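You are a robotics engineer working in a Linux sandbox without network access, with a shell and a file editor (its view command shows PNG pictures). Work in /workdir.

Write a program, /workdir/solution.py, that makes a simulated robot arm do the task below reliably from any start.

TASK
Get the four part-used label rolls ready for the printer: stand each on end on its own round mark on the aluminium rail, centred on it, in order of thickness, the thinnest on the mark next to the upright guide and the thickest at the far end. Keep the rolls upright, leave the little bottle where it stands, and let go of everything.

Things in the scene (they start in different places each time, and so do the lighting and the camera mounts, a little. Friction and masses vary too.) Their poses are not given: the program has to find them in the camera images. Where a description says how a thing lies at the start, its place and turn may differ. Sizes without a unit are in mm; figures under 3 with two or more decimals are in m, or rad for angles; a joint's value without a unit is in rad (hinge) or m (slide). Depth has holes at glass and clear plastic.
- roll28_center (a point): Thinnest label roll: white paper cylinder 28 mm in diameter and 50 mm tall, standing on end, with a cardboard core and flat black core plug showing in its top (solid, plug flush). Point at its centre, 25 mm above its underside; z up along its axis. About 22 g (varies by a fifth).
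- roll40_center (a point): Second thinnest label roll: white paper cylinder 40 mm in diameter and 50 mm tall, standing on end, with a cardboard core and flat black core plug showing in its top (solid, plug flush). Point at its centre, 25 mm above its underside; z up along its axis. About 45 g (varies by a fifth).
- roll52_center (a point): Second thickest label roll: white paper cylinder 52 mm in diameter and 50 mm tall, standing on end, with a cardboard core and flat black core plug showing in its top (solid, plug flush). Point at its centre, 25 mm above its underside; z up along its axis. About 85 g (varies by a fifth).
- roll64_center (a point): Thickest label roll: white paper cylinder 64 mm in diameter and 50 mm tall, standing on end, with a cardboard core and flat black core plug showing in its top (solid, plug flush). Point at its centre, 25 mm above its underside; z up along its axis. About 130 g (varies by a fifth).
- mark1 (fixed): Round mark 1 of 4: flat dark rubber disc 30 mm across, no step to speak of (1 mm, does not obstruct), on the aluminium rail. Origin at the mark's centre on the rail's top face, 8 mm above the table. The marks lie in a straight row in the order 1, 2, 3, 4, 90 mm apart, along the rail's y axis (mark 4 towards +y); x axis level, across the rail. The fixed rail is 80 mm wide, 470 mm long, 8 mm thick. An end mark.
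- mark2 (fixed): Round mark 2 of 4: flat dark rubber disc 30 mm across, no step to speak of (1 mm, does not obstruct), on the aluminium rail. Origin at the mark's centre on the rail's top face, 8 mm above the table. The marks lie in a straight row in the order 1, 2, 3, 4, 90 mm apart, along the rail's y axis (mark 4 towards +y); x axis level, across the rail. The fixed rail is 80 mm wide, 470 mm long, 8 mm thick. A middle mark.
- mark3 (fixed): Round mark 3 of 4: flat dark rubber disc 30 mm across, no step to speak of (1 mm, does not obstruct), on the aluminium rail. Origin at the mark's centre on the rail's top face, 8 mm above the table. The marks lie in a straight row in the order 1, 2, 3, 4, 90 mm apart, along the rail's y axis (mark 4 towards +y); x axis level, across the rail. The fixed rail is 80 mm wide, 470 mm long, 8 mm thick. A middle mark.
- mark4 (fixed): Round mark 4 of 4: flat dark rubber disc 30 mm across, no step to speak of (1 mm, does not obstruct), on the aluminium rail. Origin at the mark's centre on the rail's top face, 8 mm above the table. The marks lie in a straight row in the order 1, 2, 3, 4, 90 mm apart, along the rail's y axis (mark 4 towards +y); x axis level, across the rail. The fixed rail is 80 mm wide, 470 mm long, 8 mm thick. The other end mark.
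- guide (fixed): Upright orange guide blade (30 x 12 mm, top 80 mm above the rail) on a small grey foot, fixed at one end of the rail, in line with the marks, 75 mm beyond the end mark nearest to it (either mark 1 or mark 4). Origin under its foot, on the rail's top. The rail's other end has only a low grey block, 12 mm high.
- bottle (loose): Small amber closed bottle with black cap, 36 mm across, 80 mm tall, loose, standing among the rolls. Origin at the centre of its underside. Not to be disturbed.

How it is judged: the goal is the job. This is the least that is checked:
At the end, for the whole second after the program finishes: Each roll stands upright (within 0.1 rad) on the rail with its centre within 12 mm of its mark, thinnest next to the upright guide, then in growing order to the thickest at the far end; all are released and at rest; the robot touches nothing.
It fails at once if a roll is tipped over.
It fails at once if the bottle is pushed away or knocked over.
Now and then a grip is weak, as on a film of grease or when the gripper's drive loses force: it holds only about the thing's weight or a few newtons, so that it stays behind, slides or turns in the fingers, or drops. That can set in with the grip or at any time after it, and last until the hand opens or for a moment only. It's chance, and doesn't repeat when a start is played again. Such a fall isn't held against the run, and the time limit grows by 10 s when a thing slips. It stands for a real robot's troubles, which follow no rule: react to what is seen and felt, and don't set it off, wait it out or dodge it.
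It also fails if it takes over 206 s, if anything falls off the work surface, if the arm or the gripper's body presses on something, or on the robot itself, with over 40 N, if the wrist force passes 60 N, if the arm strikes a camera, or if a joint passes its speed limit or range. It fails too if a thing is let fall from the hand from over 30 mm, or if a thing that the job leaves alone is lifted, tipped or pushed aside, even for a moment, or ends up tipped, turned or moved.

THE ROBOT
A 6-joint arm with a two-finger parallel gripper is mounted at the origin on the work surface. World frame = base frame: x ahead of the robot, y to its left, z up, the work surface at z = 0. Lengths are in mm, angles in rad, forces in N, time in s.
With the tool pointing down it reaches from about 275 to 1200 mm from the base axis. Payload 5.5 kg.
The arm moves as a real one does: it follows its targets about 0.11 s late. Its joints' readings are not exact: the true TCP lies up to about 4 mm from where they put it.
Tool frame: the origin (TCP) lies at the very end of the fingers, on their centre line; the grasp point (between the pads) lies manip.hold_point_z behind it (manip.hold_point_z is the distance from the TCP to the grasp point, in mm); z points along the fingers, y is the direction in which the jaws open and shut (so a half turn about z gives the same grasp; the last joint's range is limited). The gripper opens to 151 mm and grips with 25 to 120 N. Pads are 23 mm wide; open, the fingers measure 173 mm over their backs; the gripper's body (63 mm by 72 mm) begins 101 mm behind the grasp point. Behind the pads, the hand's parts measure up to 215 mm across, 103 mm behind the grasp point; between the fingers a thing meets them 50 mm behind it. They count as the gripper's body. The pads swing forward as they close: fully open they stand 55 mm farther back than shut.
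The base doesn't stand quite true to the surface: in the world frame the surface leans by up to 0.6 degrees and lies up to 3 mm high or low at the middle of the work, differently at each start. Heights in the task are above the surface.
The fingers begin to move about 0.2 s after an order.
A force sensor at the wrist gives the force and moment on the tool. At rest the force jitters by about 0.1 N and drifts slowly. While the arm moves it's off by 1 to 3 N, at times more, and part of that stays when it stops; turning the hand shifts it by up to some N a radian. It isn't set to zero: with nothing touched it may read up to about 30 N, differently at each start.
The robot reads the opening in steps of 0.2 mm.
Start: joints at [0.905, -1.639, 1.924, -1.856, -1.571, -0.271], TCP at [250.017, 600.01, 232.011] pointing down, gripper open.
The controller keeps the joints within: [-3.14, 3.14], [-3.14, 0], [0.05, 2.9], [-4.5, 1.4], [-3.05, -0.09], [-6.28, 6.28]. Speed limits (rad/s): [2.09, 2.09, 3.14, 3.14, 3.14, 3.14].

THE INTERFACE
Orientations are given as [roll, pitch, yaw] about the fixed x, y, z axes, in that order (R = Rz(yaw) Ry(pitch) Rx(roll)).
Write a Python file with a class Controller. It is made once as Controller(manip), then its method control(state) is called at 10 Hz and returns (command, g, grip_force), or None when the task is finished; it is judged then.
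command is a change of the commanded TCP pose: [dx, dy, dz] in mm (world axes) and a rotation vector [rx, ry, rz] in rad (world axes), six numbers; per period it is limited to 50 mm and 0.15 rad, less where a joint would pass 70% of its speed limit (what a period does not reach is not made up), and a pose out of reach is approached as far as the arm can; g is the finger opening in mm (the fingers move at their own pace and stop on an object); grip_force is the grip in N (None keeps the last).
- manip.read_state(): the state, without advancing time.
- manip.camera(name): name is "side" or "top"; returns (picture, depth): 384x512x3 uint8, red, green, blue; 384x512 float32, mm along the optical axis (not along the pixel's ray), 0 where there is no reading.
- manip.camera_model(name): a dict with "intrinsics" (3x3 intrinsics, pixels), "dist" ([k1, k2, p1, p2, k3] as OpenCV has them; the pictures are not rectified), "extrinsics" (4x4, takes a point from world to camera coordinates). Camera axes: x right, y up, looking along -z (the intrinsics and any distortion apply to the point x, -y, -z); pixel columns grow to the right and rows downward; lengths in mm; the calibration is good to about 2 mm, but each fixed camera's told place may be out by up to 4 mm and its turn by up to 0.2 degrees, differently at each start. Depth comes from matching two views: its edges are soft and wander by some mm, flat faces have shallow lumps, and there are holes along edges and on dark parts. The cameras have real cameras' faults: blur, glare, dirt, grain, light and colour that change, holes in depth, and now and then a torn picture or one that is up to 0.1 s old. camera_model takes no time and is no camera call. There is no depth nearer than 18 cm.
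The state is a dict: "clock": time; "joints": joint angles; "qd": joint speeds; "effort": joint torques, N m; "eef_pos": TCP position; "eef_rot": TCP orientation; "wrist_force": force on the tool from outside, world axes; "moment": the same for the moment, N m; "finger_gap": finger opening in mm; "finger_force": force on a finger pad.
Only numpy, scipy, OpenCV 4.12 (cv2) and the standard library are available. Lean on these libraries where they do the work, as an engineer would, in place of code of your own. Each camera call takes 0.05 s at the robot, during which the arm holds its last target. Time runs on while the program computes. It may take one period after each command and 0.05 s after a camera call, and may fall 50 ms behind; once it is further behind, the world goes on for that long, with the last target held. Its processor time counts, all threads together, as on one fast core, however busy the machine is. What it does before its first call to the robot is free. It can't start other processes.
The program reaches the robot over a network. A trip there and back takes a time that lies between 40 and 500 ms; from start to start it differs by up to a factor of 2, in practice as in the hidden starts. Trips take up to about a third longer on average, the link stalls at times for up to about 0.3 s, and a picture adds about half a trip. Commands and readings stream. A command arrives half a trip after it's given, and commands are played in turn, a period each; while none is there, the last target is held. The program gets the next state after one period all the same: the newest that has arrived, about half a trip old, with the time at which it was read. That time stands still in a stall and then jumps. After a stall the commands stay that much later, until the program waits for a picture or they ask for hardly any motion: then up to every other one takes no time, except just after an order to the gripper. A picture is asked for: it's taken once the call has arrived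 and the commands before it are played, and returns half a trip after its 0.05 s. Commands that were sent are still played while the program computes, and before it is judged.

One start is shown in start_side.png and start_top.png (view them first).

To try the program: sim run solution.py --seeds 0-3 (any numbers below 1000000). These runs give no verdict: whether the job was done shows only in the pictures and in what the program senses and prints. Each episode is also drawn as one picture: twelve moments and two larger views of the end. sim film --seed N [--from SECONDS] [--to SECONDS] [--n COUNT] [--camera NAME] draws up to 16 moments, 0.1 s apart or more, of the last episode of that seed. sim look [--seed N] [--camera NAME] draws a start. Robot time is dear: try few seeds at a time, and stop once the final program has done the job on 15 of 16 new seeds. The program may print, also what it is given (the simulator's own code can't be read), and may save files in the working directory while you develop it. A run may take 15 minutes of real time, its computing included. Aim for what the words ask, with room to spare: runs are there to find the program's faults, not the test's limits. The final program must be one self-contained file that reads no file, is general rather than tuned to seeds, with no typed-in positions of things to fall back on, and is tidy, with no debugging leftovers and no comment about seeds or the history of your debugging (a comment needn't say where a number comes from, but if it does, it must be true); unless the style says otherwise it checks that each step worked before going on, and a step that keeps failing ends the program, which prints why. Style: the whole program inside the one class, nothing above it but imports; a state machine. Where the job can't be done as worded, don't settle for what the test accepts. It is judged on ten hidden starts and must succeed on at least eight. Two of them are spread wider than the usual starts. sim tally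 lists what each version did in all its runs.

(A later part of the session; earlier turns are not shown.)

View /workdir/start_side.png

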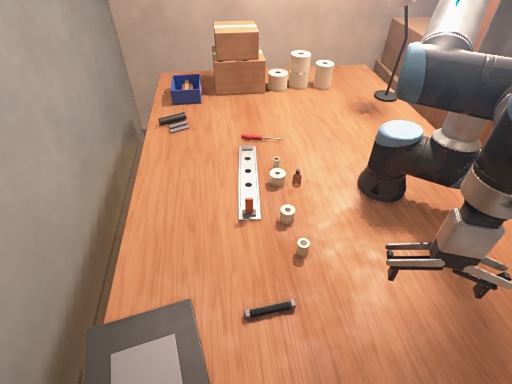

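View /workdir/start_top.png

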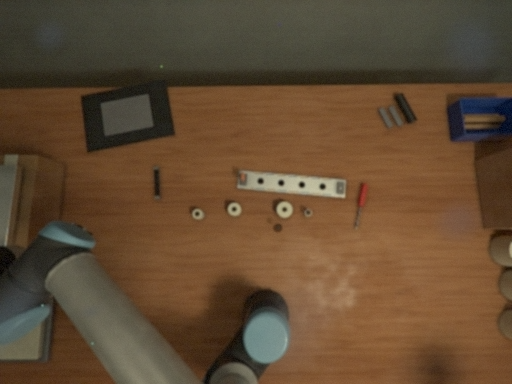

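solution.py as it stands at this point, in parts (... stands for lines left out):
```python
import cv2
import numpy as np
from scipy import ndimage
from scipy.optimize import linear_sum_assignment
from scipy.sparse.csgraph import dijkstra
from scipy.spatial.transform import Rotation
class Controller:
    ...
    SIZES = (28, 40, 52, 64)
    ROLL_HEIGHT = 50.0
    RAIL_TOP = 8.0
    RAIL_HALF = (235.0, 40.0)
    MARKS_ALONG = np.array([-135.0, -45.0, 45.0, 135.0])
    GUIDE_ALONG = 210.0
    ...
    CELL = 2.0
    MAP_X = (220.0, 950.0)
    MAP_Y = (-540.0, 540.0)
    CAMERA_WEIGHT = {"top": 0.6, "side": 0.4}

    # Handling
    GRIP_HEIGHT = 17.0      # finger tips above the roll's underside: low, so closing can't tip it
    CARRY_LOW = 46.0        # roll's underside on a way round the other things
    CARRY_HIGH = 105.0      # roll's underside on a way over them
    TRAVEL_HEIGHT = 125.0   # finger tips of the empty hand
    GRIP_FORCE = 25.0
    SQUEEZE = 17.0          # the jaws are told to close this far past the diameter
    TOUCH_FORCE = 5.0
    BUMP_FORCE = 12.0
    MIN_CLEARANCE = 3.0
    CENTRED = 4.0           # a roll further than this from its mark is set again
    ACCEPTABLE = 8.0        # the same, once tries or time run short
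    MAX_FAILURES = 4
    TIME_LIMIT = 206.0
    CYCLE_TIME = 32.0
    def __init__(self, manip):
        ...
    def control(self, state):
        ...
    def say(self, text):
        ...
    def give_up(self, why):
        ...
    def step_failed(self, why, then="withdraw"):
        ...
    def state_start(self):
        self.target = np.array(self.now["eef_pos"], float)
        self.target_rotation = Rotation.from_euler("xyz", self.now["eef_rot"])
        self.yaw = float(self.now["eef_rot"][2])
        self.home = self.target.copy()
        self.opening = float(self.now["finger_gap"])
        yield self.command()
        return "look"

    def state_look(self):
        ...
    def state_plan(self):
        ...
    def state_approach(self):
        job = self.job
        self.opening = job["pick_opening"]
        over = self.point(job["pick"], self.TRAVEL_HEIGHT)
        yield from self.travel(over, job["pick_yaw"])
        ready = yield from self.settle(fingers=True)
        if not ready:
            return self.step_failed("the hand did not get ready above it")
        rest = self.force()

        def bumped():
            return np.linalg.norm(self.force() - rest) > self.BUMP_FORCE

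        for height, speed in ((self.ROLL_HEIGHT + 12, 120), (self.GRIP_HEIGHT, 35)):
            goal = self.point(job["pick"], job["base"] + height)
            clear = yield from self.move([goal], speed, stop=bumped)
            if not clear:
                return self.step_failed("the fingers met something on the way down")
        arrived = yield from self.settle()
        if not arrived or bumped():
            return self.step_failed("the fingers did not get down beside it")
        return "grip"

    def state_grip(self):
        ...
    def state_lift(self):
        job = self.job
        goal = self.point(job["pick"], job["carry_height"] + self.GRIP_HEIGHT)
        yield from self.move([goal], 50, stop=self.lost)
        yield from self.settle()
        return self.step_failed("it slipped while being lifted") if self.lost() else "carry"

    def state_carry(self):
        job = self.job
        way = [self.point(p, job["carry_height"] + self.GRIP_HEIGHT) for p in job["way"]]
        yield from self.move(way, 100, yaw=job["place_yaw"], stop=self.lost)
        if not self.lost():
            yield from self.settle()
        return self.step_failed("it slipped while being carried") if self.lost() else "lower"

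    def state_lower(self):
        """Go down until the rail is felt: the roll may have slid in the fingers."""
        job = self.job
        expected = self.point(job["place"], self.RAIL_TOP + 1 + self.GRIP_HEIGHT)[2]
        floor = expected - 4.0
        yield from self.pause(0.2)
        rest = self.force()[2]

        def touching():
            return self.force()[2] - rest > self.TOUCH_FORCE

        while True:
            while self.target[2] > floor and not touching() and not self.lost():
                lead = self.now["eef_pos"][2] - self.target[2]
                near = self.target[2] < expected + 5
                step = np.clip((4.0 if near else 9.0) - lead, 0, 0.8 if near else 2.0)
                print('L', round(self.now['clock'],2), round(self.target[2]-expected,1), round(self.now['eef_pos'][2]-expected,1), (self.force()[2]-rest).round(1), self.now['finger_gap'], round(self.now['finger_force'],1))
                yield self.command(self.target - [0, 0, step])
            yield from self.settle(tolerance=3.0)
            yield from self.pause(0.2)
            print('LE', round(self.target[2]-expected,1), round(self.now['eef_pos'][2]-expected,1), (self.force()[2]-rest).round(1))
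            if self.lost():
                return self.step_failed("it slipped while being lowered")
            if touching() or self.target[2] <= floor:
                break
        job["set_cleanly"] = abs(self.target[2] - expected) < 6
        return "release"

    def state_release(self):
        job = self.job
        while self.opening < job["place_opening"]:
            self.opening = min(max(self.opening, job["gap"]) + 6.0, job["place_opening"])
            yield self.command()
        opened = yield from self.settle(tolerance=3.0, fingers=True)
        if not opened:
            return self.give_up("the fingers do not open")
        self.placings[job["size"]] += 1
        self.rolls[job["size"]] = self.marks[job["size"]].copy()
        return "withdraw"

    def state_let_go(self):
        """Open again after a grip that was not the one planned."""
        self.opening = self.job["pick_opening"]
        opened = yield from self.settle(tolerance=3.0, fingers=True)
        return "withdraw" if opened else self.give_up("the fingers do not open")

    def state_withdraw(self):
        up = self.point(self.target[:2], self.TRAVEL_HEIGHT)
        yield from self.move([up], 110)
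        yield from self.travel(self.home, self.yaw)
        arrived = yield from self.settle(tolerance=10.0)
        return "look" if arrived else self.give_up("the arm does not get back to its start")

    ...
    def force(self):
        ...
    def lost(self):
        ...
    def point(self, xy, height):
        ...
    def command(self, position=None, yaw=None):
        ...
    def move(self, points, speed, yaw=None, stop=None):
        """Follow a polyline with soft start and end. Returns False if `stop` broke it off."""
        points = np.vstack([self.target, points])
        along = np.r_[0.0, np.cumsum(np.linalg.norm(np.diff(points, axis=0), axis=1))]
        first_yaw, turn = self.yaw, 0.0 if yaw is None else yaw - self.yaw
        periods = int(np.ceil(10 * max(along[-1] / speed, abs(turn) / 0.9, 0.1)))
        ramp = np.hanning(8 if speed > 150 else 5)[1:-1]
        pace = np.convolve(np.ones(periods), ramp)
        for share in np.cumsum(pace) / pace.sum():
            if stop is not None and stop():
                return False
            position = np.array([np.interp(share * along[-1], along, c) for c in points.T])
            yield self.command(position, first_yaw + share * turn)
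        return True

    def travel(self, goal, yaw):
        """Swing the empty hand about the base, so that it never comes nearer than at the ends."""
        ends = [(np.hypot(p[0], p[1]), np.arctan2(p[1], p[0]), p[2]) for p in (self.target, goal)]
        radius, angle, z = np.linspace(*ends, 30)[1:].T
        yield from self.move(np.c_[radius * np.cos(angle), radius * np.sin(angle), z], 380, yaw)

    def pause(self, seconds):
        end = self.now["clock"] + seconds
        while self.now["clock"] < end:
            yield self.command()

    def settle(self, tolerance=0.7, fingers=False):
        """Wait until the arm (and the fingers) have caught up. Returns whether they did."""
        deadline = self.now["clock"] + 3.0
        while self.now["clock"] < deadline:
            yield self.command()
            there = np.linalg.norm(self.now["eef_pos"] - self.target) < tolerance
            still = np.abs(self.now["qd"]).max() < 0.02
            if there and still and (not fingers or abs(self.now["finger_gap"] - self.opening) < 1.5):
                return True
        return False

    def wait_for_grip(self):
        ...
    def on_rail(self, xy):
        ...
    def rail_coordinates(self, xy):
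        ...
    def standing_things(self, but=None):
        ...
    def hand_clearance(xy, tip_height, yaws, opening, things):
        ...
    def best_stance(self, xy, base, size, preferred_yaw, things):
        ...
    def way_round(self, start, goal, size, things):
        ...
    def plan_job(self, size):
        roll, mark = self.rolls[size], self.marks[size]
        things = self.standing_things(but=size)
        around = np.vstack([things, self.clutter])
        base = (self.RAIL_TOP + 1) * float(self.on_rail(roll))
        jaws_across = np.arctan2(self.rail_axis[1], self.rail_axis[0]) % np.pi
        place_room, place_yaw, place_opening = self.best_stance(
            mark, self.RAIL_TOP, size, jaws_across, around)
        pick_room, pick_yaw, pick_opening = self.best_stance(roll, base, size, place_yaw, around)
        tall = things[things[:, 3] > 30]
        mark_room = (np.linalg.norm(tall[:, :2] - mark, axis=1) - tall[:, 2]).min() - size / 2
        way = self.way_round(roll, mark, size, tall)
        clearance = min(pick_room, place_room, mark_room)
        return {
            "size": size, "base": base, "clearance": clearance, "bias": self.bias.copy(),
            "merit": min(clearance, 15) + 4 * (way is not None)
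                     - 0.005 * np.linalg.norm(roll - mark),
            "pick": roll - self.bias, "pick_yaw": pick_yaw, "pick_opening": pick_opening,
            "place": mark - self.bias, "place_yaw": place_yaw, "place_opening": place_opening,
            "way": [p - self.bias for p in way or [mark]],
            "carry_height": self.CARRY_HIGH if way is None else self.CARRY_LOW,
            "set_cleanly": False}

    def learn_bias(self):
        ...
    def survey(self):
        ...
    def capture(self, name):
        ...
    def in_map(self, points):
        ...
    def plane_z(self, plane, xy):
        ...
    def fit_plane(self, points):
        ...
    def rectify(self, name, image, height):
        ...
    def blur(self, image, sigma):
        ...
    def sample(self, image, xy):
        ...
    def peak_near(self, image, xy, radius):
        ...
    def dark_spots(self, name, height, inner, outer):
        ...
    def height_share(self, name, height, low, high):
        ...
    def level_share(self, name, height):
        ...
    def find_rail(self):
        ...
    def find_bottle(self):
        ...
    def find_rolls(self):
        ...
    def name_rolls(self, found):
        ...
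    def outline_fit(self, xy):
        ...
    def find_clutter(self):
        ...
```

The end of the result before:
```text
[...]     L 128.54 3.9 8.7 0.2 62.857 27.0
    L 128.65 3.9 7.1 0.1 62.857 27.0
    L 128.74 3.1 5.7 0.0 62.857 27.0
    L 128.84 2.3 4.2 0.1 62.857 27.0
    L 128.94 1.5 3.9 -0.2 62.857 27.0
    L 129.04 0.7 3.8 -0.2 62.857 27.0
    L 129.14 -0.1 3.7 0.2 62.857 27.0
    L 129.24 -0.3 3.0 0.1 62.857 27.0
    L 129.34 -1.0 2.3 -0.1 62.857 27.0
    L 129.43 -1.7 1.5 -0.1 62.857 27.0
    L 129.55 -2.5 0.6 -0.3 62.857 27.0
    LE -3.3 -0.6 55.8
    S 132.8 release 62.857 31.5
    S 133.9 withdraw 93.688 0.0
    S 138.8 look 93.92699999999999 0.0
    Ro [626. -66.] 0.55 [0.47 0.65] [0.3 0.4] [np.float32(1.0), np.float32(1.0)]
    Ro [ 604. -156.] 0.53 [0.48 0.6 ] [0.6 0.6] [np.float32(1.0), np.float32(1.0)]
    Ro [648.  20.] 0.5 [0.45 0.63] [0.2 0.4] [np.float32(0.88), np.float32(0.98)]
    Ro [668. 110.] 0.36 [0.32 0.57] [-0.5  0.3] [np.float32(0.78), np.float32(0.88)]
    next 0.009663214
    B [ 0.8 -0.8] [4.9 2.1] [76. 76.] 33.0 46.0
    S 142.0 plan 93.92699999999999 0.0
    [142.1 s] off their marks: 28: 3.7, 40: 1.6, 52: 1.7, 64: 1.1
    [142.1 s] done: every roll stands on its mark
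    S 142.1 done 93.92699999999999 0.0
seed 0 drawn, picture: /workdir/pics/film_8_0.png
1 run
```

```bash
cd /workdir; python3 - <<'E'
import re
s=open('solution.py').read()
def rep(a,b):
    global s
    assert s.count(a)==1,a
    s=s.replace(a,b)
s=''.join(l for l in s.splitlines(True) if not re.match(r"\s*print\(('|\(-cost)",l))
a=s.index('    def state_lower'); b=s.index('    def state_release')
s=s[:a]+'''    def state_lower(self):
        """Go down until the rail is felt: the roll may have slid in the fingers.

        Contact is stiff and the readings come late, so the force is bounded by
        how far the target may run ahead of the last position read.
        """
        job = self.job
        expected = self.point(job["place"], self.RAIL_TOP + 1 + self.GRIP_HEIGHT)[2]
        floor = expected - 3.0
        rest = self.force()[2]

        def touching():
            return self.force()[2] - rest > self.TOUCH_FORCE

        deadline = self.now["clock"] + 35.0
        while not self.lost() and not touching() and self.target[2] > floor:
            while not self.lost() and not touching() and self.target[2] > floor:
                if self.now["clock"] > deadline:
                    return self.give_up("the arm does not come down to the rail")
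                z = self.now["eef_pos"][2]
                lead = np.clip(z - expected - 0.5, *self.LEAD)
                step = np.clip(self.target[2] - (z - lead), 0, lead / 4)
                yield self.command(self.target - [0, 0, step])
            yield from self.pause(0.3)
        if self.lost():
            return self.step_failed("it slipped while being lowered")
        height = self.now["eef_pos"][2]
        job["set_cleanly"] = touching() and abs(height - expected) < 5
        if touching():
            yield self.command(np.r_[self.target[:2], height])
        return "release"

'''+s[b:]
rep('''    TOUCH_FORCE = 5.0
''','''    TOUCH_FORCE = 7.0
    LEAD = (1.3, 2.6)       # target's lead on the arm when lowering: at the rail, and above it
''')
rep("z], 380, yaw)","z], 520, yaw)")
rep("abs(turn) / 0.9","abs(turn) / (0.9 if speed > 150 else 0.7)") if False else None
rep('''        clearance = min(pick_room, place_room, mark_room)
''','''        clearance = min(pick_room, place_room, mark_room)
        if np.linalg.norm(roll - mark) < 20 and clearance > 8:
            way, carry_height = [mark], self.CARRY_NUDGE
        else:
            carry_height = self.CARRY_HIGH if way is None else self.CARRY_LOW
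''')
rep('''self.CARRY_HIGH if way is None else self.CARRY_LOW,
''','''carry_height,
''')
rep('''    CARRY_LOW =''','''    CARRY_NUDGE = 16.0      # roll's underside when it is only centred better
    CARRY_LOW =''')
open('solution.py','w').write(s)
E
cat > dev/tail.py <<'E'

import pickle as _pk, os as _os
_Base = Controller
class Controller(_Base):
    _last=None; _prev=None; _n=0
    def control(self, st):
        if self._n==0:
            self._log=[]; self._looks=[]
            k=0
            while _os.path.exists(f'/workdir/dev/r{k}.pkl'): k+=1
            self._f=f'/workdir/dev/r{k}.pkl'; open(self._f,'wb').close(); print(self._f)
        self._n+=1
        r=super().control(st)
        self._log.append((self.state,st,None if self.target is None else self.target.copy(),self.opening))
        if self.state!=self._last:
            j=self.job
            if self.state=='approach': print('  job',j['size'],'clr %.0f'%j['clearance'],'yaw',np.degrees([j['pick_yaw'],j['place_yaw']]).round(),'open',j['pick_opening'],'h',j['carry_height'],'bias',j['bias'].round(1))
            if self.state=='release': print('  touch dz %.1f'%(st['eef_pos'][2]-self.point(j['place'],26)[2]),j['set_cleanly'],'t %.1f'%st['clock'])
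        if self.state in('lift','carry','lower') and self._prev is not None:
            if abs(st['finger_gap']-self._prev['finger_gap'])>.3 or (abs(st['finger_force']-self._prev['finger_force'])>4 ):
                print('   ~',self.state,round(st['clock'],1),round(st['finger_gap'],1),round(st['finger_force'],1),st['eef_pos'].round())
        self._prev=st; self._last=self.state
        if r is None: self._dump()
        return r
    def _dump(self):
        _pk.dump((self._log,self._looks),open(self._f,'wb'))
    def survey(self):
        m=self.manip; d={'top':[],'side':[],'top_m':m.camera_model('top'),'side_m':m.camera_model('side')}
        class W:
            def camera(s,n):
                r=m.camera(n); d[n].append(r); return r
            def camera_model(s,n): return m.camera_model(n)
        self.manip=W(); 
        try: r=super().survey()
        finally:
            self.manip=m; self._looks.append(d)
        return r
E
cat > dev/go.sh <<'E'
cd /workdir; cat solution.py dev/tail.py > dev/dbg.py; sim run dev/dbg.py --seeds $1
E
bash dev/go.sh 1-4
```

```text
seed 1: ran (76.68 s, 1.59 s of it while the program computed)
  peaks (forces smoothed over 0.04 s; joint_speed as a share of its limit): {'wrist_N': 23.95, 'joint_speed': 0.5}
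  printed:
    /workdir/dev/r0.pkl
    [  4.2 s] off their marks: 28: 127.2, 40: 116.6, 52: 273.6, 64: 158.3
      job 40 clr 21 yaw [113. 103.] open 70.0 h 46.0 bias [0. 0.]
      touch dz -1.0 True t 24.6
    [ 33.2 s] off their marks: 28: 127.2, 40: 1.4, 52: 273.5, 64: 158.3
      job 28 clr 20 yaw [133. 103.] open 58.0 h 46.0 bias [0.6 0.3]
    [ 37.5 s] roll 28: the hand did not get ready above it
    [ 43.7 s] off their marks: 28: 127.2, 40: 1.4, 52: 273.5, 64: 158.3
      job 28 clr 20 yaw [133. 103.] open 58.0 h 46.0 bias [0.6 0.3]
    [ 48.0 s] roll 28: the hand did not get ready above it
    [ 54.1 s] off their marks: 28: 127.2, 40: 1.4, 52: 273.5, 64: 158.2
      job 28 clr 20 yaw [133. 103.] open 58.0 h 46.0 bias [0.6 0.3]
    [ 58.4 s] roll 28: the hand did not get ready above it
    [ 64.5 s] off their marks: 28: 127.3, 40: 1.4, 52: 273.5, 64: 158.3
      job 28 clr 20 yaw [133. 103.] open 58.0 h 46.0 bias [0.6 0.3]
    [ 68.9 s] roll 28: the hand did not get ready above it
    [ 75.0 s] off their marks: 28: 127.3, 40: 1.4, 52: 273.6, 64: 158.3
    [ 75.0 s] FAILED: roll 28 could not be set on its mark in repeated tries
seed 2: ran (51.85 s, 1.39 s of it while the program computed)
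  peaks (forces smoothed over 0.04 s; joint_speed as a share of its limit): {'wrist_N': 3.72, 'joint_speed': 0.46}
  printed:
    /workdir/dev/r1.pkl
    [  3.7 s] off their marks: 28: 177.0, 40: 313.0, 52: 134.4, 64: 534.8
      job 52 clr 71 yaw [78. 78.] open 82.0 h 46.0 bias [0. 0.]
    [  8.9 s] roll 52: the hand did not get ready above it
    [ 15.3 s] off their marks: 28: 177.0, 40: 313.1, 52: 134.3, 64: 534.7
      job 52 clr 71 yaw [78. 78.] open 82.0 h 46.0 bias [0. 0.]
    [ 20.5 s] roll 52: the hand did not get ready above it
    [ 27.1 s] off their marks: 28: 177.0, 40: 313.0, 52: 134.3, 64: 534.8
      job 52 clr 71 yaw [78. 78.] open 82.0 h 46.0 bias [0. 0.]
    [ 32.3 s] roll 52: the hand did not get ready above it
    [ 38.7 s] off their marks: 28: 177.0, 40: 313.0, 52: 134.4, 64: 534.8
      job 52 clr 71 yaw [78. 78.] open 82.0 h 46.0 bias [0. 0.]
    [ 43.9 s] roll 52: the hand did not get ready above it
    [ 50.2 s] off their marks: 28: 177.0, 40: 313.0, 52: 134.3, 64: 534.8
    [ 50.2 s] FAILED: roll 52 could not be set on its mark in repeated tries
seed 3: ran (77.41 s, 1.57 s of it while the program computed)
  peaks (forces smoothed over 0.04 s; joint_speed as a share of its limit): {'wrist_N': 20.64, 'joint_speed': 0.52}
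  printed:
    /workdir/dev/r0.pkl
    [  4.0 s] off their marks: 28: 145.3, 40: 223.1, 52: 342.9, 64: 182.7
      job 28 clr 18 yaw [167.  92.] open 58.0 h 46.0 bias [0. 0.]
      touch dz -1.0 True t 26.1
    [ 35.0 s] off their marks: 28: 2.4, 40: 223.2, 52: 342.9, 64: 182.7
      job 64 clr 33 yaw [92. 92.] open 94.0 h 46.0 bias [1.6 0.2]
    [ 39.4 s] roll 64: the hand did not get ready above it
    [ 45.2 s] off their marks: 28: 2.4, 40: 223.1, 52: 342.9, 64: 182.7
      job 64 clr 33 yaw [92. 92.] open 94.0 h 46.0 bias [1.6 0.2]
    [ 49.6 s] roll 64: the hand did not get ready above it
    [ 55.4 s] off their marks: 28: 2.5, 40: 223.1, 52: 342.8, 64: 182.6
      job 64 clr 22 yaw [92. 92.] open 94.0 h 46.0 bias [1.6 0.2]
    [ 59.8 s] roll 64: the hand did not get ready above it
    [ 65.5 s] off their marks: 28: 2.4, 40: 223.1, 52: 342.9, 64: 182.7
      job 64 clr 32 yaw [92. 92.] open 94.0 h 46.0 bias [1.6 0.2]
    [ 70.0 s] roll 64: the hand did not get ready above it
    [ 75.8 s] off their marks: 28: 2.4, 40: 223.1, 52: 342.9, 64: 182.7
    [ 75.8 s] FAILED: roll 64 could not be set on its mark in repeated tries
seed 4: ran (78.74 s, 1.57 s of it while the program computed)
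  peaks (forces smoothed over 0.04 s; joint_speed as a share of its limit): {'wrist_N': 20.38, 'joint_speed': 0.46}
  printed:
    /workdir/dev/r0.pkl
    [  3.5 s] off their marks: 28: 180.5, 40: 453.6, 52: 293.9, 64: 263.2
      job 28 clr 31 yaw [78. 78.] open 58.0 h 46.0 bias [0. 0.]
      touch dz -0.7 True t 23.2
    [ 31.6 s] off their marks: 28: 2.2, 40: 453.6, 52: 294.0, 64: 263.2
      job 64 clr 21 yaw [68. 78.] open 94.0 h 46.0 bias [ 0.8 -0.2]
    [ 36.8 s] roll 64: the hand did not get ready above it
    [ 43.1 s] off their marks: 28: 2.1, 40: 453.6, 52: 293.9, 64: 263.1
      job 64 clr 22 yaw [68. 78.] open 94.0 h 46.0 bias [ 0.8 -0.2]
    [ 48.4 s] roll 64: the hand did not get ready above it
    [ 54.5 s] off their marks: 28: 2.2, 40: 453.6, 52: 293.9, 64: 263.1
      job 64 clr 22 yaw [68. 78.] open 94.0 h 46.0 bias [ 0.8 -0.2]
    [ 59.7 s] roll 64: the hand did not get ready above it
    [ 65.8 s] off their marks: 28: 2.2, 40: 453.5, 52: 294.0, 64: 263.2
      job 64 clr 22 yaw [68. 78.] open 94.0 h 46.0 bias [ 0.8 -0.2]
    [ 71.0 s] roll 64: the hand did not get ready above it
    [ 77.2 s] off their marks: 28: 2.2, 40: 453.6, 52: 293.9, 64: 263.2
    [ 77.2 s] FAILED: roll 64 could not be set on its mark in repeated tries
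seed 1 drawn, picture: /workdir/pics/film_12_1.png
seed 2 drawn, picture: /workdir/pics/film_12_2.png
seed 3 drawn, picture: /workdir/pics/film_12_3.png
seed 4 drawn, picture: /workdir/pics/film_12_4.png
4 run
```

```bash
cd /workdir; python3 - <<'E'
s=open('solution.py').read()
def rep(a,b):
    global s
    assert s.count(a)==1,a
    s=s.replace(a,b)
a=s.index('    def travel'); b=s.index('    def pause')
s=s[:a]+'''    def travel(self, goal, yaw):
        """Swing the empty hand about the base to a goal. Returns whether it got there."""
        for speed in (450, 200):
            ends = [(np.hypot(*p[:2]), np.arctan2(p[1], p[0]), p[2]) for p in (self.target, goal)]
            radius, angle, z = np.linspace(*ends, 30)[1:].T
            yield from self.move(np.c_[radius * np.cos(angle), radius * np.sin(angle), z], speed, yaw)
            if (yield from self.settle(tolerance=1.0, fingers=True)):
                return True
            self.take_target_from_arm()
        return False

    def take_target_from_arm(self):
        self.target = np.array(self.now["eef_pos"], float)
        self.target_rotation = Rotation.from_euler("xyz", self.now["eef_rot"])
        self.yaw += (self.now["eef_rot"][2] - self.yaw + np.pi) % (2 * np.pi) - np.pi

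'''+s[b:]
rep('''        self.target = np.array(self.now["eef_pos"], float)
        self.target_rotation = Rotation.from_euler("xyz", self.now["eef_rot"])
        self.yaw = float(self.now["eef_rot"][2])
''','''        self.take_target_from_arm()
''')
rep('''        yield from self.travel(over, job["pick_yaw"])
        ready = yield from self.settle(fingers=True)
''','''        ready = yield from self.travel(over, job["pick_yaw"])
''')
rep('''        yield from self.travel(self.home, self.yaw)
        arrived = yield from self.settle(tolerance=10.0)
''','''        self.opening = self.job["pick_opening"]
        arrived = yield from self.travel(self.home, self.yaw)
''')
open('solution.py','w').write(s)
t=open('dev/tail.py').read()
t=t.replace("""            k=0
            while _os.path.exists(f'/workdir/dev/r{k}.pkl'): k+=1
""","""            k=int(abs(self.manip.camera_model('top')['extrinsics'][0,3])*1000)
""")
open('dev/tail.py','w').write(t)
E
rm dev/r?.pkl; bash dev/go.sh 1-4
```

```text
seed 1: ran (127.33 s, 1.42 s of it while the program computed)
  peaks (forces smoothed over 0.04 s; joint_speed as a share of its limit): {'wrist_N': 24.49, 'joint_speed': 0.47}
  printed:
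    /workdir/dev/r39811.pkl
    [  4.3 s] off their marks: 28: 127.2, 40: 116.6, 52: 273.6, 64: 158.3
      job 40 clr 21 yaw [113. 103.] open 70.0 h 46.0 bias [0. 0.]
      touch dz -1.0 True t 25.0
    [ 33.7 s] off their marks: 28: 127.2, 40: 1.4, 52: 273.5, 64: 158.3
      job 28 clr 20 yaw [133. 103.] open 58.0 h 46.0 bias [0.6 0.3]
      touch dz -0.8 True t 54.3
    [ 62.7 s] off their marks: 28: 1.4, 40: 1.4, 52: 273.6, 64: 158.3
      job 64 clr 27 yaw [103. 103.] open 94.0 h 46.0 bias [0.6 1.5]
       ~ lift 70.4 63.1 21.7 [ 555. -177.   17.]
      touch dz -2.7 False t 84.8
    [ 93.9 s] off their marks: 28: 1.4, 40: 1.4, 52: 273.6, 64: 1.2
      job 52 clr 31 yaw [103. 103.] open 82.0 h 46.0 bias [0.6 1.5]
      touch dz -1.4 True t 116.8
    [125.7 s] off their marks: 28: 1.4, 40: 1.4, 52: 2.2, 64: 1.2
    [125.7 s] done: every roll stands on its mark
seed 2: ran (170.07 s, 1.78 s of it while the program computed)
  peaks (forces smoothed over 0.04 s; joint_speed as a share of its limit): {'wrist_N': 20.13, 'joint_speed': 0.49}
  printed:
    /workdir/dev/r10299.pkl
    [  3.8 s] off their marks: 28: 177.0, 40: 313.0, 52: 134.4, 64: 534.8
      job 52 clr 71 yaw [78. 78.] open 82.0 h 46.0 bias [0. 0.]
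      touch dz -1.5 True t 24.2
    [ 33.0 s] off their marks: 28: 177.0, 40: 313.0, 52: 6.3, 64: 534.8
      job 28 clr 31 yaw [78. 78.] open 58.0 h 46.0 bias [ 5.4 -1.1]
      touch dz -1.7 True t 54.9
    [ 63.5 s] off their marks: 28: 1.7, 40: 313.0, 52: 6.4, 64: 534.7
      job 40 clr 40 yaw [78. 78.] open 70.0 h 46.0 bias [ 5.4 -1.1]
      touch dz -2.3 True t 86.0
    [ 94.6 s] off their marks: 28: 1.4, 40: 2.3, 52: 6.4, 64: 534.8
      job 64 clr 33 yaw [78. 78.] open 94.0 h 46.0 bias [ 5.5 -1.1]
      touch dz -1.2 True t 118.1
    [127.0 s] off their marks: 28: 1.4, 40: 2.3, 52: 6.4, 64: 2.8
      job 52 clr 12 yaw [123. 118.] open 82.0 h 16.0 bias [ 5.8 -1.2]
      touch dz 0.1 True t 139.4
    [148.2 s] off their marks: 28: 1.4, 40: 2.3, 52: 4.5, 64: 2.7
      job 52 clr 17 yaw [113. 113.] open 82.0 h 16.0 bias [7.  3.9]
      touch dz 0.1 True t 159.8
    [168.5 s] off their marks: 28: 1.4, 40: 2.3, 52: 1.2, 64: 2.8
    [168.5 s] done: every roll stands on its mark
seed 3: ran (127.95 s, 1.44 s of it while the program computed)
  peaks (forces smoothed over 0.04 s; joint_speed as a share of its limit): {'wrist_N': 21.92, 'joint_speed': 0.49}
  printed:
    /workdir/dev/r33633.pkl
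    [  4.0 s] off their marks: 28: 145.3, 40: 223.1, 52: 342.9, 64: 182.7
      job 28 clr 18 yaw [167.  92.] open 58.0 h 46.0 bias [0. 0.]
       ~ lower 15.8 27.7 4.3 [678. -67.  62.]
      touch dz -2.5 False t 25.8
    [ 34.8 s] off their marks: 28: 2.3, 40: 223.2, 52: 342.9, 64: 182.6
      job 64 clr 22 yaw [67. 92.] open 94.0 h 46.0 bias [0. 0.]
      touch dz -1.2 True t 55.0
    [ 63.3 s] off their marks: 28: 2.3, 40: 223.1, 52: 342.9, 64: 1.1
      job 40 clr 20 yaw [52. 92.] open 70.0 h 46.0 bias [0.  0.7]
      touch dz -1.4 True t 84.7
    [ 93.6 s] off their marks: 28: 2.3, 40: 1.5, 52: 342.9, 64: 1.1
      job 52 clr 33 yaw [92. 92.] open 82.0 h 46.0 bias [0.4 2.1]
      touch dz -0.8 True t 117.7
    [126.3 s] off their marks: 28: 2.3, 40: 1.5, 52: 3.2, 64: 1.1
    [126.3 s] done: every roll stands on its mark
seed 4: ran (153.78 s, 1.77 s of it while the program computed)
  peaks (forces smoothed over 0.04 s; joint_speed as a share of its limit): {'wrist_N': 21.25, 'joint_speed': 0.46}
  printed:
    /workdir/dev/r29714.pkl
    [  3.6 s] off their marks: 28: 180.5, 40: 453.6, 52: 293.9, 64: 263.2
      job 28 clr 31 yaw [78. 78.] open 58.0 h 46.0 bias [0. 0.]
       ~ lift 12.5 23.7 0.0 [552. -67.  52.]
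       ~ lift 12.6 11.0 0.0 [552. -67.  57.]
    [ 12.9 s] roll 28: it slipped while being lifted
    [ 19.7 s] off their marks: 28: 180.2, 40: 453.7, 52: 294.0, 64: 263.2
      job 28 clr 31 yaw [78. 78.] open 58.0 h 46.0 bias [0. 0.]
      touch dz -0.7 True t 39.5
    [ 48.2 s] off their marks: 28: 2.1, 40: 453.7, 52: 294.0, 64: 263.2
      job 64 clr 22 yaw [68. 78.] open 94.0 h 46.0 bias [ 0.9 -0.2]
      touch dz -1.0 True t 69.1
    [ 77.2 s] off their marks: 28: 2.2, 40: 453.7, 52: 293.9, 64: 2.3
      job 52 clr 34 yaw [78. 78.] open 82.0 h 46.0 bias [0.  0.2]
      touch dz -1.0 True t 98.4
    [106.6 s] off their marks: 28: 2.2, 40: 453.6, 52: 1.9, 64: 2.4
      job 40 clr 43 yaw [78. 78.] open 70.0 h 46.0 bias [-0.1  0.2]
       ~ lift 114.4 38.0 0.3 [437. 260.  50.]
       ~ lift 114.5 23.2 0.1 [437. 260.  55.]
    [114.8 s] roll 40: it slipped while being lifted
    [120.8 s] off their marks: 28: 2.3, 40: 454.9, 52: 2.0, 64: 2.4
      job 40 clr 43 yaw [78. 78.] open 70.0 h 46.0 bias [-0.1  0.2]
      touch dz -0.3 True t 143.5
    [152.2 s] off their marks: 28: 2.3, 40: 2.1, 52: 2.0, 64: 2.5
    [152.2 s] done: every roll stands on its mark
seed 1 drawn, picture: /workdir/pics/film_16_1.png
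seed 2 drawn, picture: /workdir/pics/film_16_2.png
seed 3 drawn, picture: /workdir/pics/film_16_3.png
seed 4 drawn, picture: /workdir/pics/film_16_4.png
4 run
```

View /workdir/pics/film_16_4.png

```bash
cd /workdir; cat > dev/tr.py <<'E'
import pickle,sys,numpy as np
L,_=pickle.load(open(f'dev/r{sys.argv[1]}.pkl','rb'));a,b=float(sys.argv[2]),float(sys.argv[3]);n=int(sys.argv[4]) if len(sys.argv)>4 else 1
for s,st,t,g in L[::n]:
    if a<=st['clock']<=b: print(s,round(st['clock'],2),st['eef_pos'].round(1),t[2].round(1),st['wrist_force'].round(1),round(st['finger_gap'],1),round(st['finger_force'],1),round(g))
E
python3 dev/tr.py 33633 15 27 3; echo; python3 dev/tr.py 39811 69 86 4; echo; python3 dev/tr.py 29714 10.5 13;echo; python3 dev/tr.py 29714 112.4 115
```

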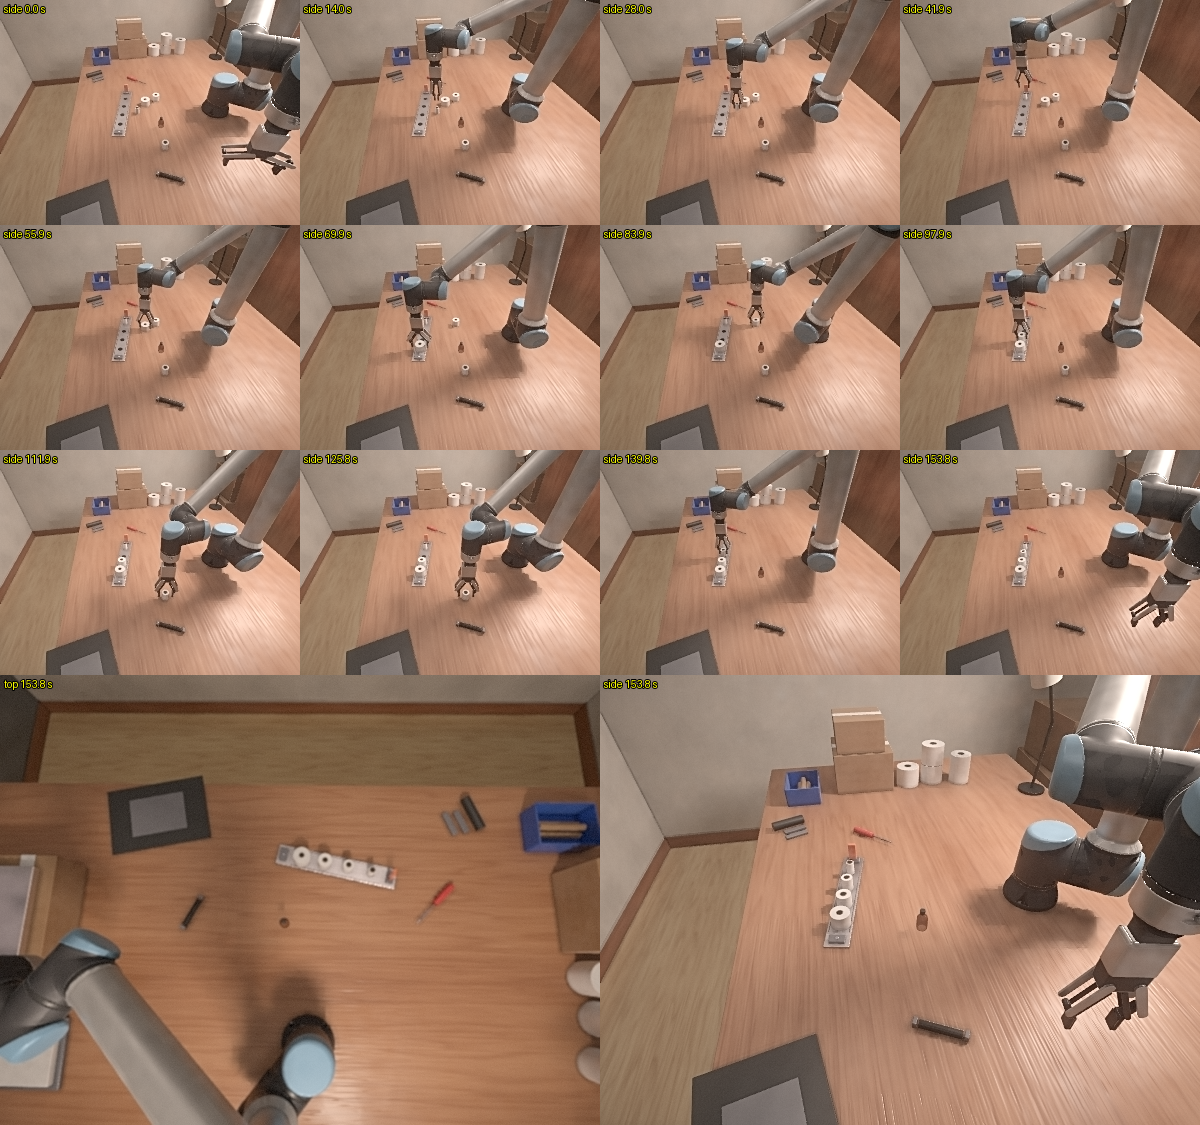

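```text
carry 15.11 [642.7 -95.9  61.6] 62.1 [2.  0.6 0.8] 26.5 24.9 11
carry 15.4 [664.5 -78.   61.9] 62.1 [ 1.9  1.  -0.9] 26.5 24.9 11
carry 15.71 [678.  -67.   62.1] 62.1 [ 2.5  0.1 -0.2] 26.5 24.9 11
lower 16.01 [678.3 -66.8  62. ] 60.1 [ 2.2  0.1 -0. ] 27.7 3.1 11
lower 16.31 [678.3 -66.8  61.8] 59.2 [ 2.1 -0.   0.1] 27.7 3.1 11
lower 16.6 [678.3 -66.8  60. ] 57.4 [ 1.4  0.3 -0.3] 27.7 3.1 11
lower 16.91 [678.3 -66.8  59. ] 56.4 [ 1.7  0.4 -0.1] 27.7 3.1 11
lower 17.21 [678.3 -66.7  57.3] 54.7 [2.1 0.1 0.1] 27.7 3.1 11
lower 17.5 [678.3 -66.8  56.3] 53.7 [1.7 0.2 0. ] 27.7 3.1 11
lower 17.81 [678.3 -66.7  54.7] 52.1 [ 1.8  0.4 -0.1] 27.7 3.1 11
lower 18.11 [678.3 -66.8  53.6] 51.0 [ 1.6 -0.2 -0. ] 27.7 3.1 11
lower 18.41 [678.3 -66.7  52. ] 49.4 [ 1.9 -0.2  0.2] 27.7 3.1 11
lower 18.71 [678.3 -66.7  50.8] 48.2 [ 1.9  0.2 -0.2] 27.7 3.1 11
lower 19.0 [678.3 -66.7  49.3] 46.7 [ 2.   0.1 -0. ] 27.7 3.1 11
lower 19.31 [678.3 -66.8  48.1] 45.5 [ 1.9 -0.  -0.1] 27.7 3.1 11
lower 19.61 [678.3 -66.7  46.6] 44.0 [1.6 0.  0.1] 27.7 3.1 11
lower 19.91 [678.3 -66.8  45.3] 42.7 [1.9 0.3 0.2] 27.7 3.1 11
lower 20.21 [678.3 -66.8  43.9] 41.3 [1.6 0.1 0.2] 27.7 3.1 11
lower 20.51 [678.3 -66.8  42.6] 40.0 [1.5 0.2 0.4] 27.7 3.1 11
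lower 20.81 [678.3 -66.7  41.2] 38.6 [ 2.   0.1 -0.1] 27.7 3.1 11
lower 21.11 [678.3 -66.7  39.8] 37.2 [1.7 0.2 0. ] 27.7 3.1 11
lower 21.4 [678.3 -66.8  38.5] 35.9 [ 1.8 -0.2  0.3] 27.7 3.1 11
lower 21.71 [678.3 -66.7  37.1] 34.5 [2.  0.2 0.1] 27.7 3.1 11
lower 22.0 [678.3 -66.8  35.8] 33.2 [ 2.   0.2 -0.1] 27.7 3.1 11
lower 22.31 [678.3 -66.8  34.4] 31.8 [1.8 0.4 0.1] 27.7 3.1 11
lower 22.61 [678.3 -66.7  33.1] 30.5 [ 1.9 -0.1  0.1] 27.7 3.1 11
lower 22.91 [678.3 -66.7  31.6] 29.0 [2.  0.4 0. ] 27.7 3.1 11
lower 23.21 [678.3 -66.8  30.3] 27.7 [2.  0.2 0.2] 27.7 3.1 11
lower 23.51 [678.3 -66.7  28.9] 26.3 [ 1.9  0.  -0.2] 27.7 3.1 11
lower 23.81 [678.3 -66.8  27.6] 25.6 [1.7 0.4 0.1] 27.7 3.1 11
lower 24.11 [678.3 -66.8  26.3] 25.1 [1.9 0.2 0.1] 27.7 3.1 11
lower 24.41 [678.3 -66.8  25.5] 24.2 [1.8 0.4 0.1] 27.7 3.1 11
lower 24.71 [678.3 -66.8  25. ] 23.7 [1.9 0.1 0.2] 27.7 3.1 11
lower 25.0 [678.3 -66.8  24.2] 22.9 [1.6 0.1 0.5] 27.7 3.2 11
lower 25.31 [678.3 -66.7  23.6] 22.3 [1.6 0.1 0.5] 27.7 3.2 11
lower 25.61 [678.3 -66.8  22.9] 22.0 [1.6 0.2 0.4] 27.7 3.1 11
release 25.91 [678.3 -66.8  22.3] 22.0 [1.9 0.  0.7] 27.7 3.1 39
release 26.21 [678.4 -66.8  22.1] 22.0 [1.7 0.2 0.5] 27.7 3.1 57
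release 26.51 [678.3 -66.8  22.1] 22.0 [2.1 0.2 0.3] 36.3 0.0 58
release 26.81 [678.3 -66.8  22. ] 22.0 [1.9 0.3 0.3] 54.3 0.0 58

grip 69.39 [ 554.5 -177.2   16.8] 16.8 [ 1.2 -3.5 -1.7] 86.8 0.0 62
grip 69.79 [ 554.5 -177.2   16.8] 16.8 [ 1.3 -3.1 -1.7] 70.7 0.0 47
grip 70.19 [ 554.7 -177.4   17.1] 16.8 [ 0.3 -3.8  0.5] 62.9 27.1 47
lift 70.59 [ 554.6 -177.3   16.9] 26.0 [ 1.5 -3.7 -0.6] 63.1 19.5 47
lift 70.99 [ 554.3 -177.1   18.8] 44.4 [ 1.4 -3.2 -3.4] 63.1 19.1 47
lift 71.38 [ 554.4 -177.1   35.5] 61.6 [ 1.3 -3.3 -3.1] 63.1 19.1 47
lift 71.79 [ 554.4 -177.1   54.3] 62.8 [ 1.3 -3.5 -2.8] 63.1 19.1 47
carry 72.19 [ 554.4 -177.1   62.7] 62.8 [ 1.4 -3.  -2.9] 63.1 19.1 47
carry 72.59 [ 554.5 -176.3   62.7] 62.8 [ 1.  -3.3 -2.8] 63.1 19.1 47
carry 72.99 [ 558.  -147.1   62.7] 62.9 [ 1.5 -3.6 -3.1] 63.1 19.1 47
carry 73.39 [ 562.6 -109.2   62.7] 62.9 [ 1.3 -3.1 -2.8] 63.1 19.1 47
carry 73.79 [567.1 -71.3  62.8] 62.6 [ 1.  -3.6 -2.6] 63.1 19.4 47
carry 74.18 [593.  -53.6  62.6] 62.3 [ 1.  -3.5 -3. ] 63.1 19.5 47
carry 74.59 [630.3 -45.2  62.4] 62.3 [ 1.5 -3.2 -3.1] 63.1 19.5 47
lower 74.99 [638.7 -43.2  62.2] 60.4 [ 1.3 -3.1 -2.9] 63.1 19.5 47
lower 75.38 [638.8 -43.3  61.5] 58.9 [ 1.5 -2.9 -2.8] 63.1 19.5 47
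lower 75.79 [638.8 -43.2  59.5] 56.9 [ 1.4 -2.9 -2.6] 63.1 19.5 47
lower 76.19 [638.8 -43.2  57.4] 55.0 [ 1.5 -3.1 -3.2] 63.1 19.5 47
lower 76.59 [638.8 -43.2  55.9] 53.3 [ 1.6 -2.9 -2.9] 63.1 19.5 47
lower 76.98 [638.8 -43.2  54. ] 51.4 [ 1.6 -3.3 -2.9] 63.1 19.5 47
lower 77.38 [638.8 -43.3  52.1] 49.5 [ 1.5 -2.7 -2.5] 63.1 19.5 47
lower 77.79 [638.7 -43.2  50.3] 47.7 [ 1.3 -3.3 -2.9] 63.1 19.5 47
lower 78.19 [638.8 -43.2  48.5] 45.9 [ 1.4 -3.2 -2.9] 63.1 19.5 47
lower 78.59 [638.8 -43.2  46.5] 43.9 [ 1.5 -2.9 -2.8] 63.1 19.5 47
lower 78.98 [638.8 -43.2  44.9] 42.3 [ 1.5 -3.3 -3.1] 63.1 19.5 47
lower 79.38 [638.8 -43.2  43. ] 40.4 [ 1.7 -2.8 -3. ] 63.1 19.5 47
lower 79.78 [638.7 -43.3  41. ] 38.4 [ 1.4 -3.  -2.8] 63.1 19.5 47
lower 80.19 [638.8 -43.2  39.2] 36.6 [ 1.4 -2.8 -2.8] 63.1 19.5 47
lower 80.59 [638.7 -43.2  37.4] 34.8 [ 1.4 -3.  -3. ] 63.1 19.5 47
lower 80.97 [638.8 -43.3  35.6] 33.0 [ 1.2 -2.9 -2.8] 63.1 19.5 47
lower 81.39 [638.7 -43.2  33.6] 31.0 [ 1.3 -3.3 -3. ] 63.1 19.5 47
lower 81.79 [638.8 -43.2  31.9] 29.3 [ 1.7 -2.8 -2.8] 63.1 19.5 47
lower 82.19 [638.8 -43.3  30. ] 27.4 [ 1.5 -3.1 -2.6] 63.1 19.5 47
lower 82.58 [638.7 -43.3  28.1] 25.8 [ 1.1 -3.1 -2.8] 63.1 19.5 47
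lower 82.99 [638.7 -43.2  26.3] 25.2 [ 1.6 -2.9 -3. ] 63.1 19.5 47
lower 83.39 [638.8 -43.2  25.6] 24.3 [ 1.8 -3.  -3. ] 63.1 19.5 47
lower 83.78 [638.8 -43.3  24.5] 23.2 [ 1.1 -2.8 -0.8] 63.1 19.7 47
lower 84.19 [639.  -43.4  23.8] 22.5 [ 1.2 -2.9  0.2] 63.1 20.1 47
lower 84.58 [639.  -43.4  23.2] 22.3 [ 1.1 -3.2  0.4] 63.1 20.5 47
release 84.99 [639.  -43.4  22.5] 22.3 [ 1.1 -3.   0.4] 63.1 21.0 81
release 85.39 [638.9 -43.3  22.4] 22.3 [ 1.4 -3.  -1.4] 65.7 0.0 94
release 85.79 [638.9 -43.3  22.3] 22.3 [ 1.1 -2.9 -1.5] 89.6 0.0 94

grip 10.59 [551.8 -66.8  17. ] 16.8 [-6.6 -0.   3.7] 26.8 23.4 11
grip 10.69 [551.8 -66.7  17. ] 16.8 [-6.5 -0.   3.7] 26.8 24.4 11
grip 10.79 [551.7 -66.7  16.9] 16.8 [-4.8 -0.8 -0.6] 26.5 25.0 11
grip 10.89 [551.6 -66.6  16.8] 16.8 [-5.1 -0.6 -1.3] 27.7 1.8 11
grip 10.99 [551.6 -66.7  16.8] 16.8 [-5.1 -0.3 -1.1] 28.0 1.6 11
grip 11.09 [551.6 -66.7  16.8] 16.8 [-4.9 -0.6 -1.3] 28.0 1.6 11
lift 11.19 [551.6 -66.6  16.8] 17.9 [-4.9 -0.5 -1.3] 28.0 1.6 11
lift 11.29 [551.6 -66.7  16.8] 21.4 [-5.  -0.3 -1.2] 28.0 1.6 11
lift 11.39 [551.6 -66.7  16.8] 26.0 [-5.  -0.5 -1.4] 28.0 1.6 11
lift 11.49 [551.6 -66.6  16.8] 30.6 [-4.9 -0.6 -1.2] 28.0 1.6 11
lift 11.59 [551.6 -66.7  16.8] 35.2 [-5.2 -0.4 -1.6] 28.0 1.6 11
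lift 11.69 [551.5 -66.6  17.7] 39.8 [-4.9 -0.5 -2.1] 28.0 1.5 11
lift 11.79 [551.5 -66.6  20.4] 44.4 [-4.7 -0.7 -1.9] 28.0 1.4 11
lift 11.89 [551.5 -66.6  24.5] 49.0 [-5.4 -0.8 -1.3] 28.0 1.3 11
lift 11.97 [551.6 -66.7  28.3] 53.6 [-4.1 -0.6 -1.8] 28.0 1.1 11
lift 12.09 [551.6 -66.6  33.6] 58.2 [-4.7 -0.7 -1.5] 27.7 1.6 11
lift 12.19 [551.6 -66.6  38.3] 61.6 [-4.9 -0.4 -1.8] 27.7 1.6 11
lift 12.29 [551.6 -66.7  42.9] 62.8 [-5.  -0.6 -2.4] 27.7 1.6 11
lift 12.39 [551.6 -66.6  47.4] 62.8 [-5.  -0.8 -1.5] 27.5 1.6 11
lift 12.48 [551.6 -66.6  51.7] 62.8 [-5.1 -0.5 -2. ] 23.7 0.0 11
lift 12.59 [551.6 -66.6  56.6] 62.8 [-4.9 -0.2 -1.5] 11.0 0.0 11
lift 12.69 [551.7 -66.7  60.3] 62.8 [-4.7 -0.5 -1. ] 11.0 0.0 11
lift 12.79 [551.7 -66.7  62.3] 62.8 [-4.6 -0.7 -1.1] 11.0 0.0 11
withdraw 12.89 [551.7 -66.7  62.7] 65.3 [-4.8 -0.5 -1.7] 11.0 0.0 11
withdraw 12.99 [551.6 -66.6  62.8] 73.1 [-4.8 -0.6 -1.6] 11.0 0.0 11

grip 112.51 [437.2 260.4  17.4] 17.3 [-4.5 -0.7 -1.5] 40.6 0.0 23
grip 112.6 [437.4 260.5  17.6] 17.3 [-6.4 -1.2  3.7] 38.7 24.6 23
grip 112.71 [437.4 260.4  17.6] 17.3 [-4.1 -0.4 -1.3] 38.7 25.6 23
grip 112.81 [437.3 260.4  17.4] 17.3 [-4.9 -0.5 -2. ] 39.7 5.9 23
grip 112.9 [437.2 260.4  17.4] 17.3 [-4.7 -0.5 -1.7] 39.9 2.0 23
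grip 113.01 [437.2 260.4  17.3] 17.3 [-4.8 -0.7 -1.8] 39.9 1.9 23
grip 113.11 [437.2 260.4  17.3] 17.3 [-4.7 -0.5 -1.4] 39.9 1.9 23
lift 113.21 [437.2 260.4  17.3] 18.5 [-4.7 -0.8 -1.7] 39.9 1.9 23
lift 113.31 [437.2 260.4  17.4] 21.9 [-5.  -0.7 -1.6] 39.9 1.9 23
lift 113.41 [437.2 260.4  17.3] 26.5 [-4.8 -0.5 -1.4] 39.9 1.9 23
lift 113.51 [437.2 260.4  17.3] 31.1 [-4.6 -0.6 -1.6] 39.9 1.9 23
lift 113.61 [437.1 260.4  17.7] 35.7 [-4.9 -0.6 -1.9] 39.9 1.9 23
lift 113.71 [437.  260.4  19.2] 40.3 [-5.2 -0.2 -1.8] 39.9 1.8 23
lift 113.79 [437.  260.4  21.8] 44.9 [-4.9 -0.9 -1.6] 39.9 1.7 23
lift 113.91 [437.1 260.4  26.9] 49.5 [-4.7 -0.  -2. ] 39.9 1.5 23
lift 114.01 [437.2 260.4  31.5] 54.1 [-4.8 -0.2 -2.2] 39.9 1.8 23
lift 114.11 [437.2 260.4  36.1] 58.7 [-4.7 -0.9 -2. ] 39.7 1.9 23
lift 114.21 [437.2 260.4  40.7] 62.2 [-4.5 -0.5 -1.7] 39.7 1.9 23
lift 114.31 [437.2 260.4  45.3] 63.3 [-5.2 -0.5 -1.4] 39.7 1.9 23
lift 114.41 [437.2 260.4  49.9] 63.3 [-5.5 -0.5 -1.1] 38.0 0.3 23
lift 114.51 [437.2 260.4  54.6] 63.3 [-5.1 -0.6 -1.8] 23.2 0.1 23
lift 114.6 [437.3 260.5  58.6] 63.3 [-4.7 -0.8 -1.5] 22.9 0.0 23
lift 114.71 [437.3 260.4  61.9] 63.3 [-5.2 -0.8 -1.5] 22.9 0.0 23
withdraw 114.81 [437.3 260.5  63.1] 65.9 [-4.7 -0.7 -1.8] 22.9 0.0 23
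withdraw 114.91 [437.2 260.4  63.4] 73.7 [-4.7 -0.7 -2. ] 22.9 0.0 23
withdraw 115.0 [437.2 260.4  63.3] 84.0 [-4.8 -0.6 -1.9] 22.9 0.0 23
```

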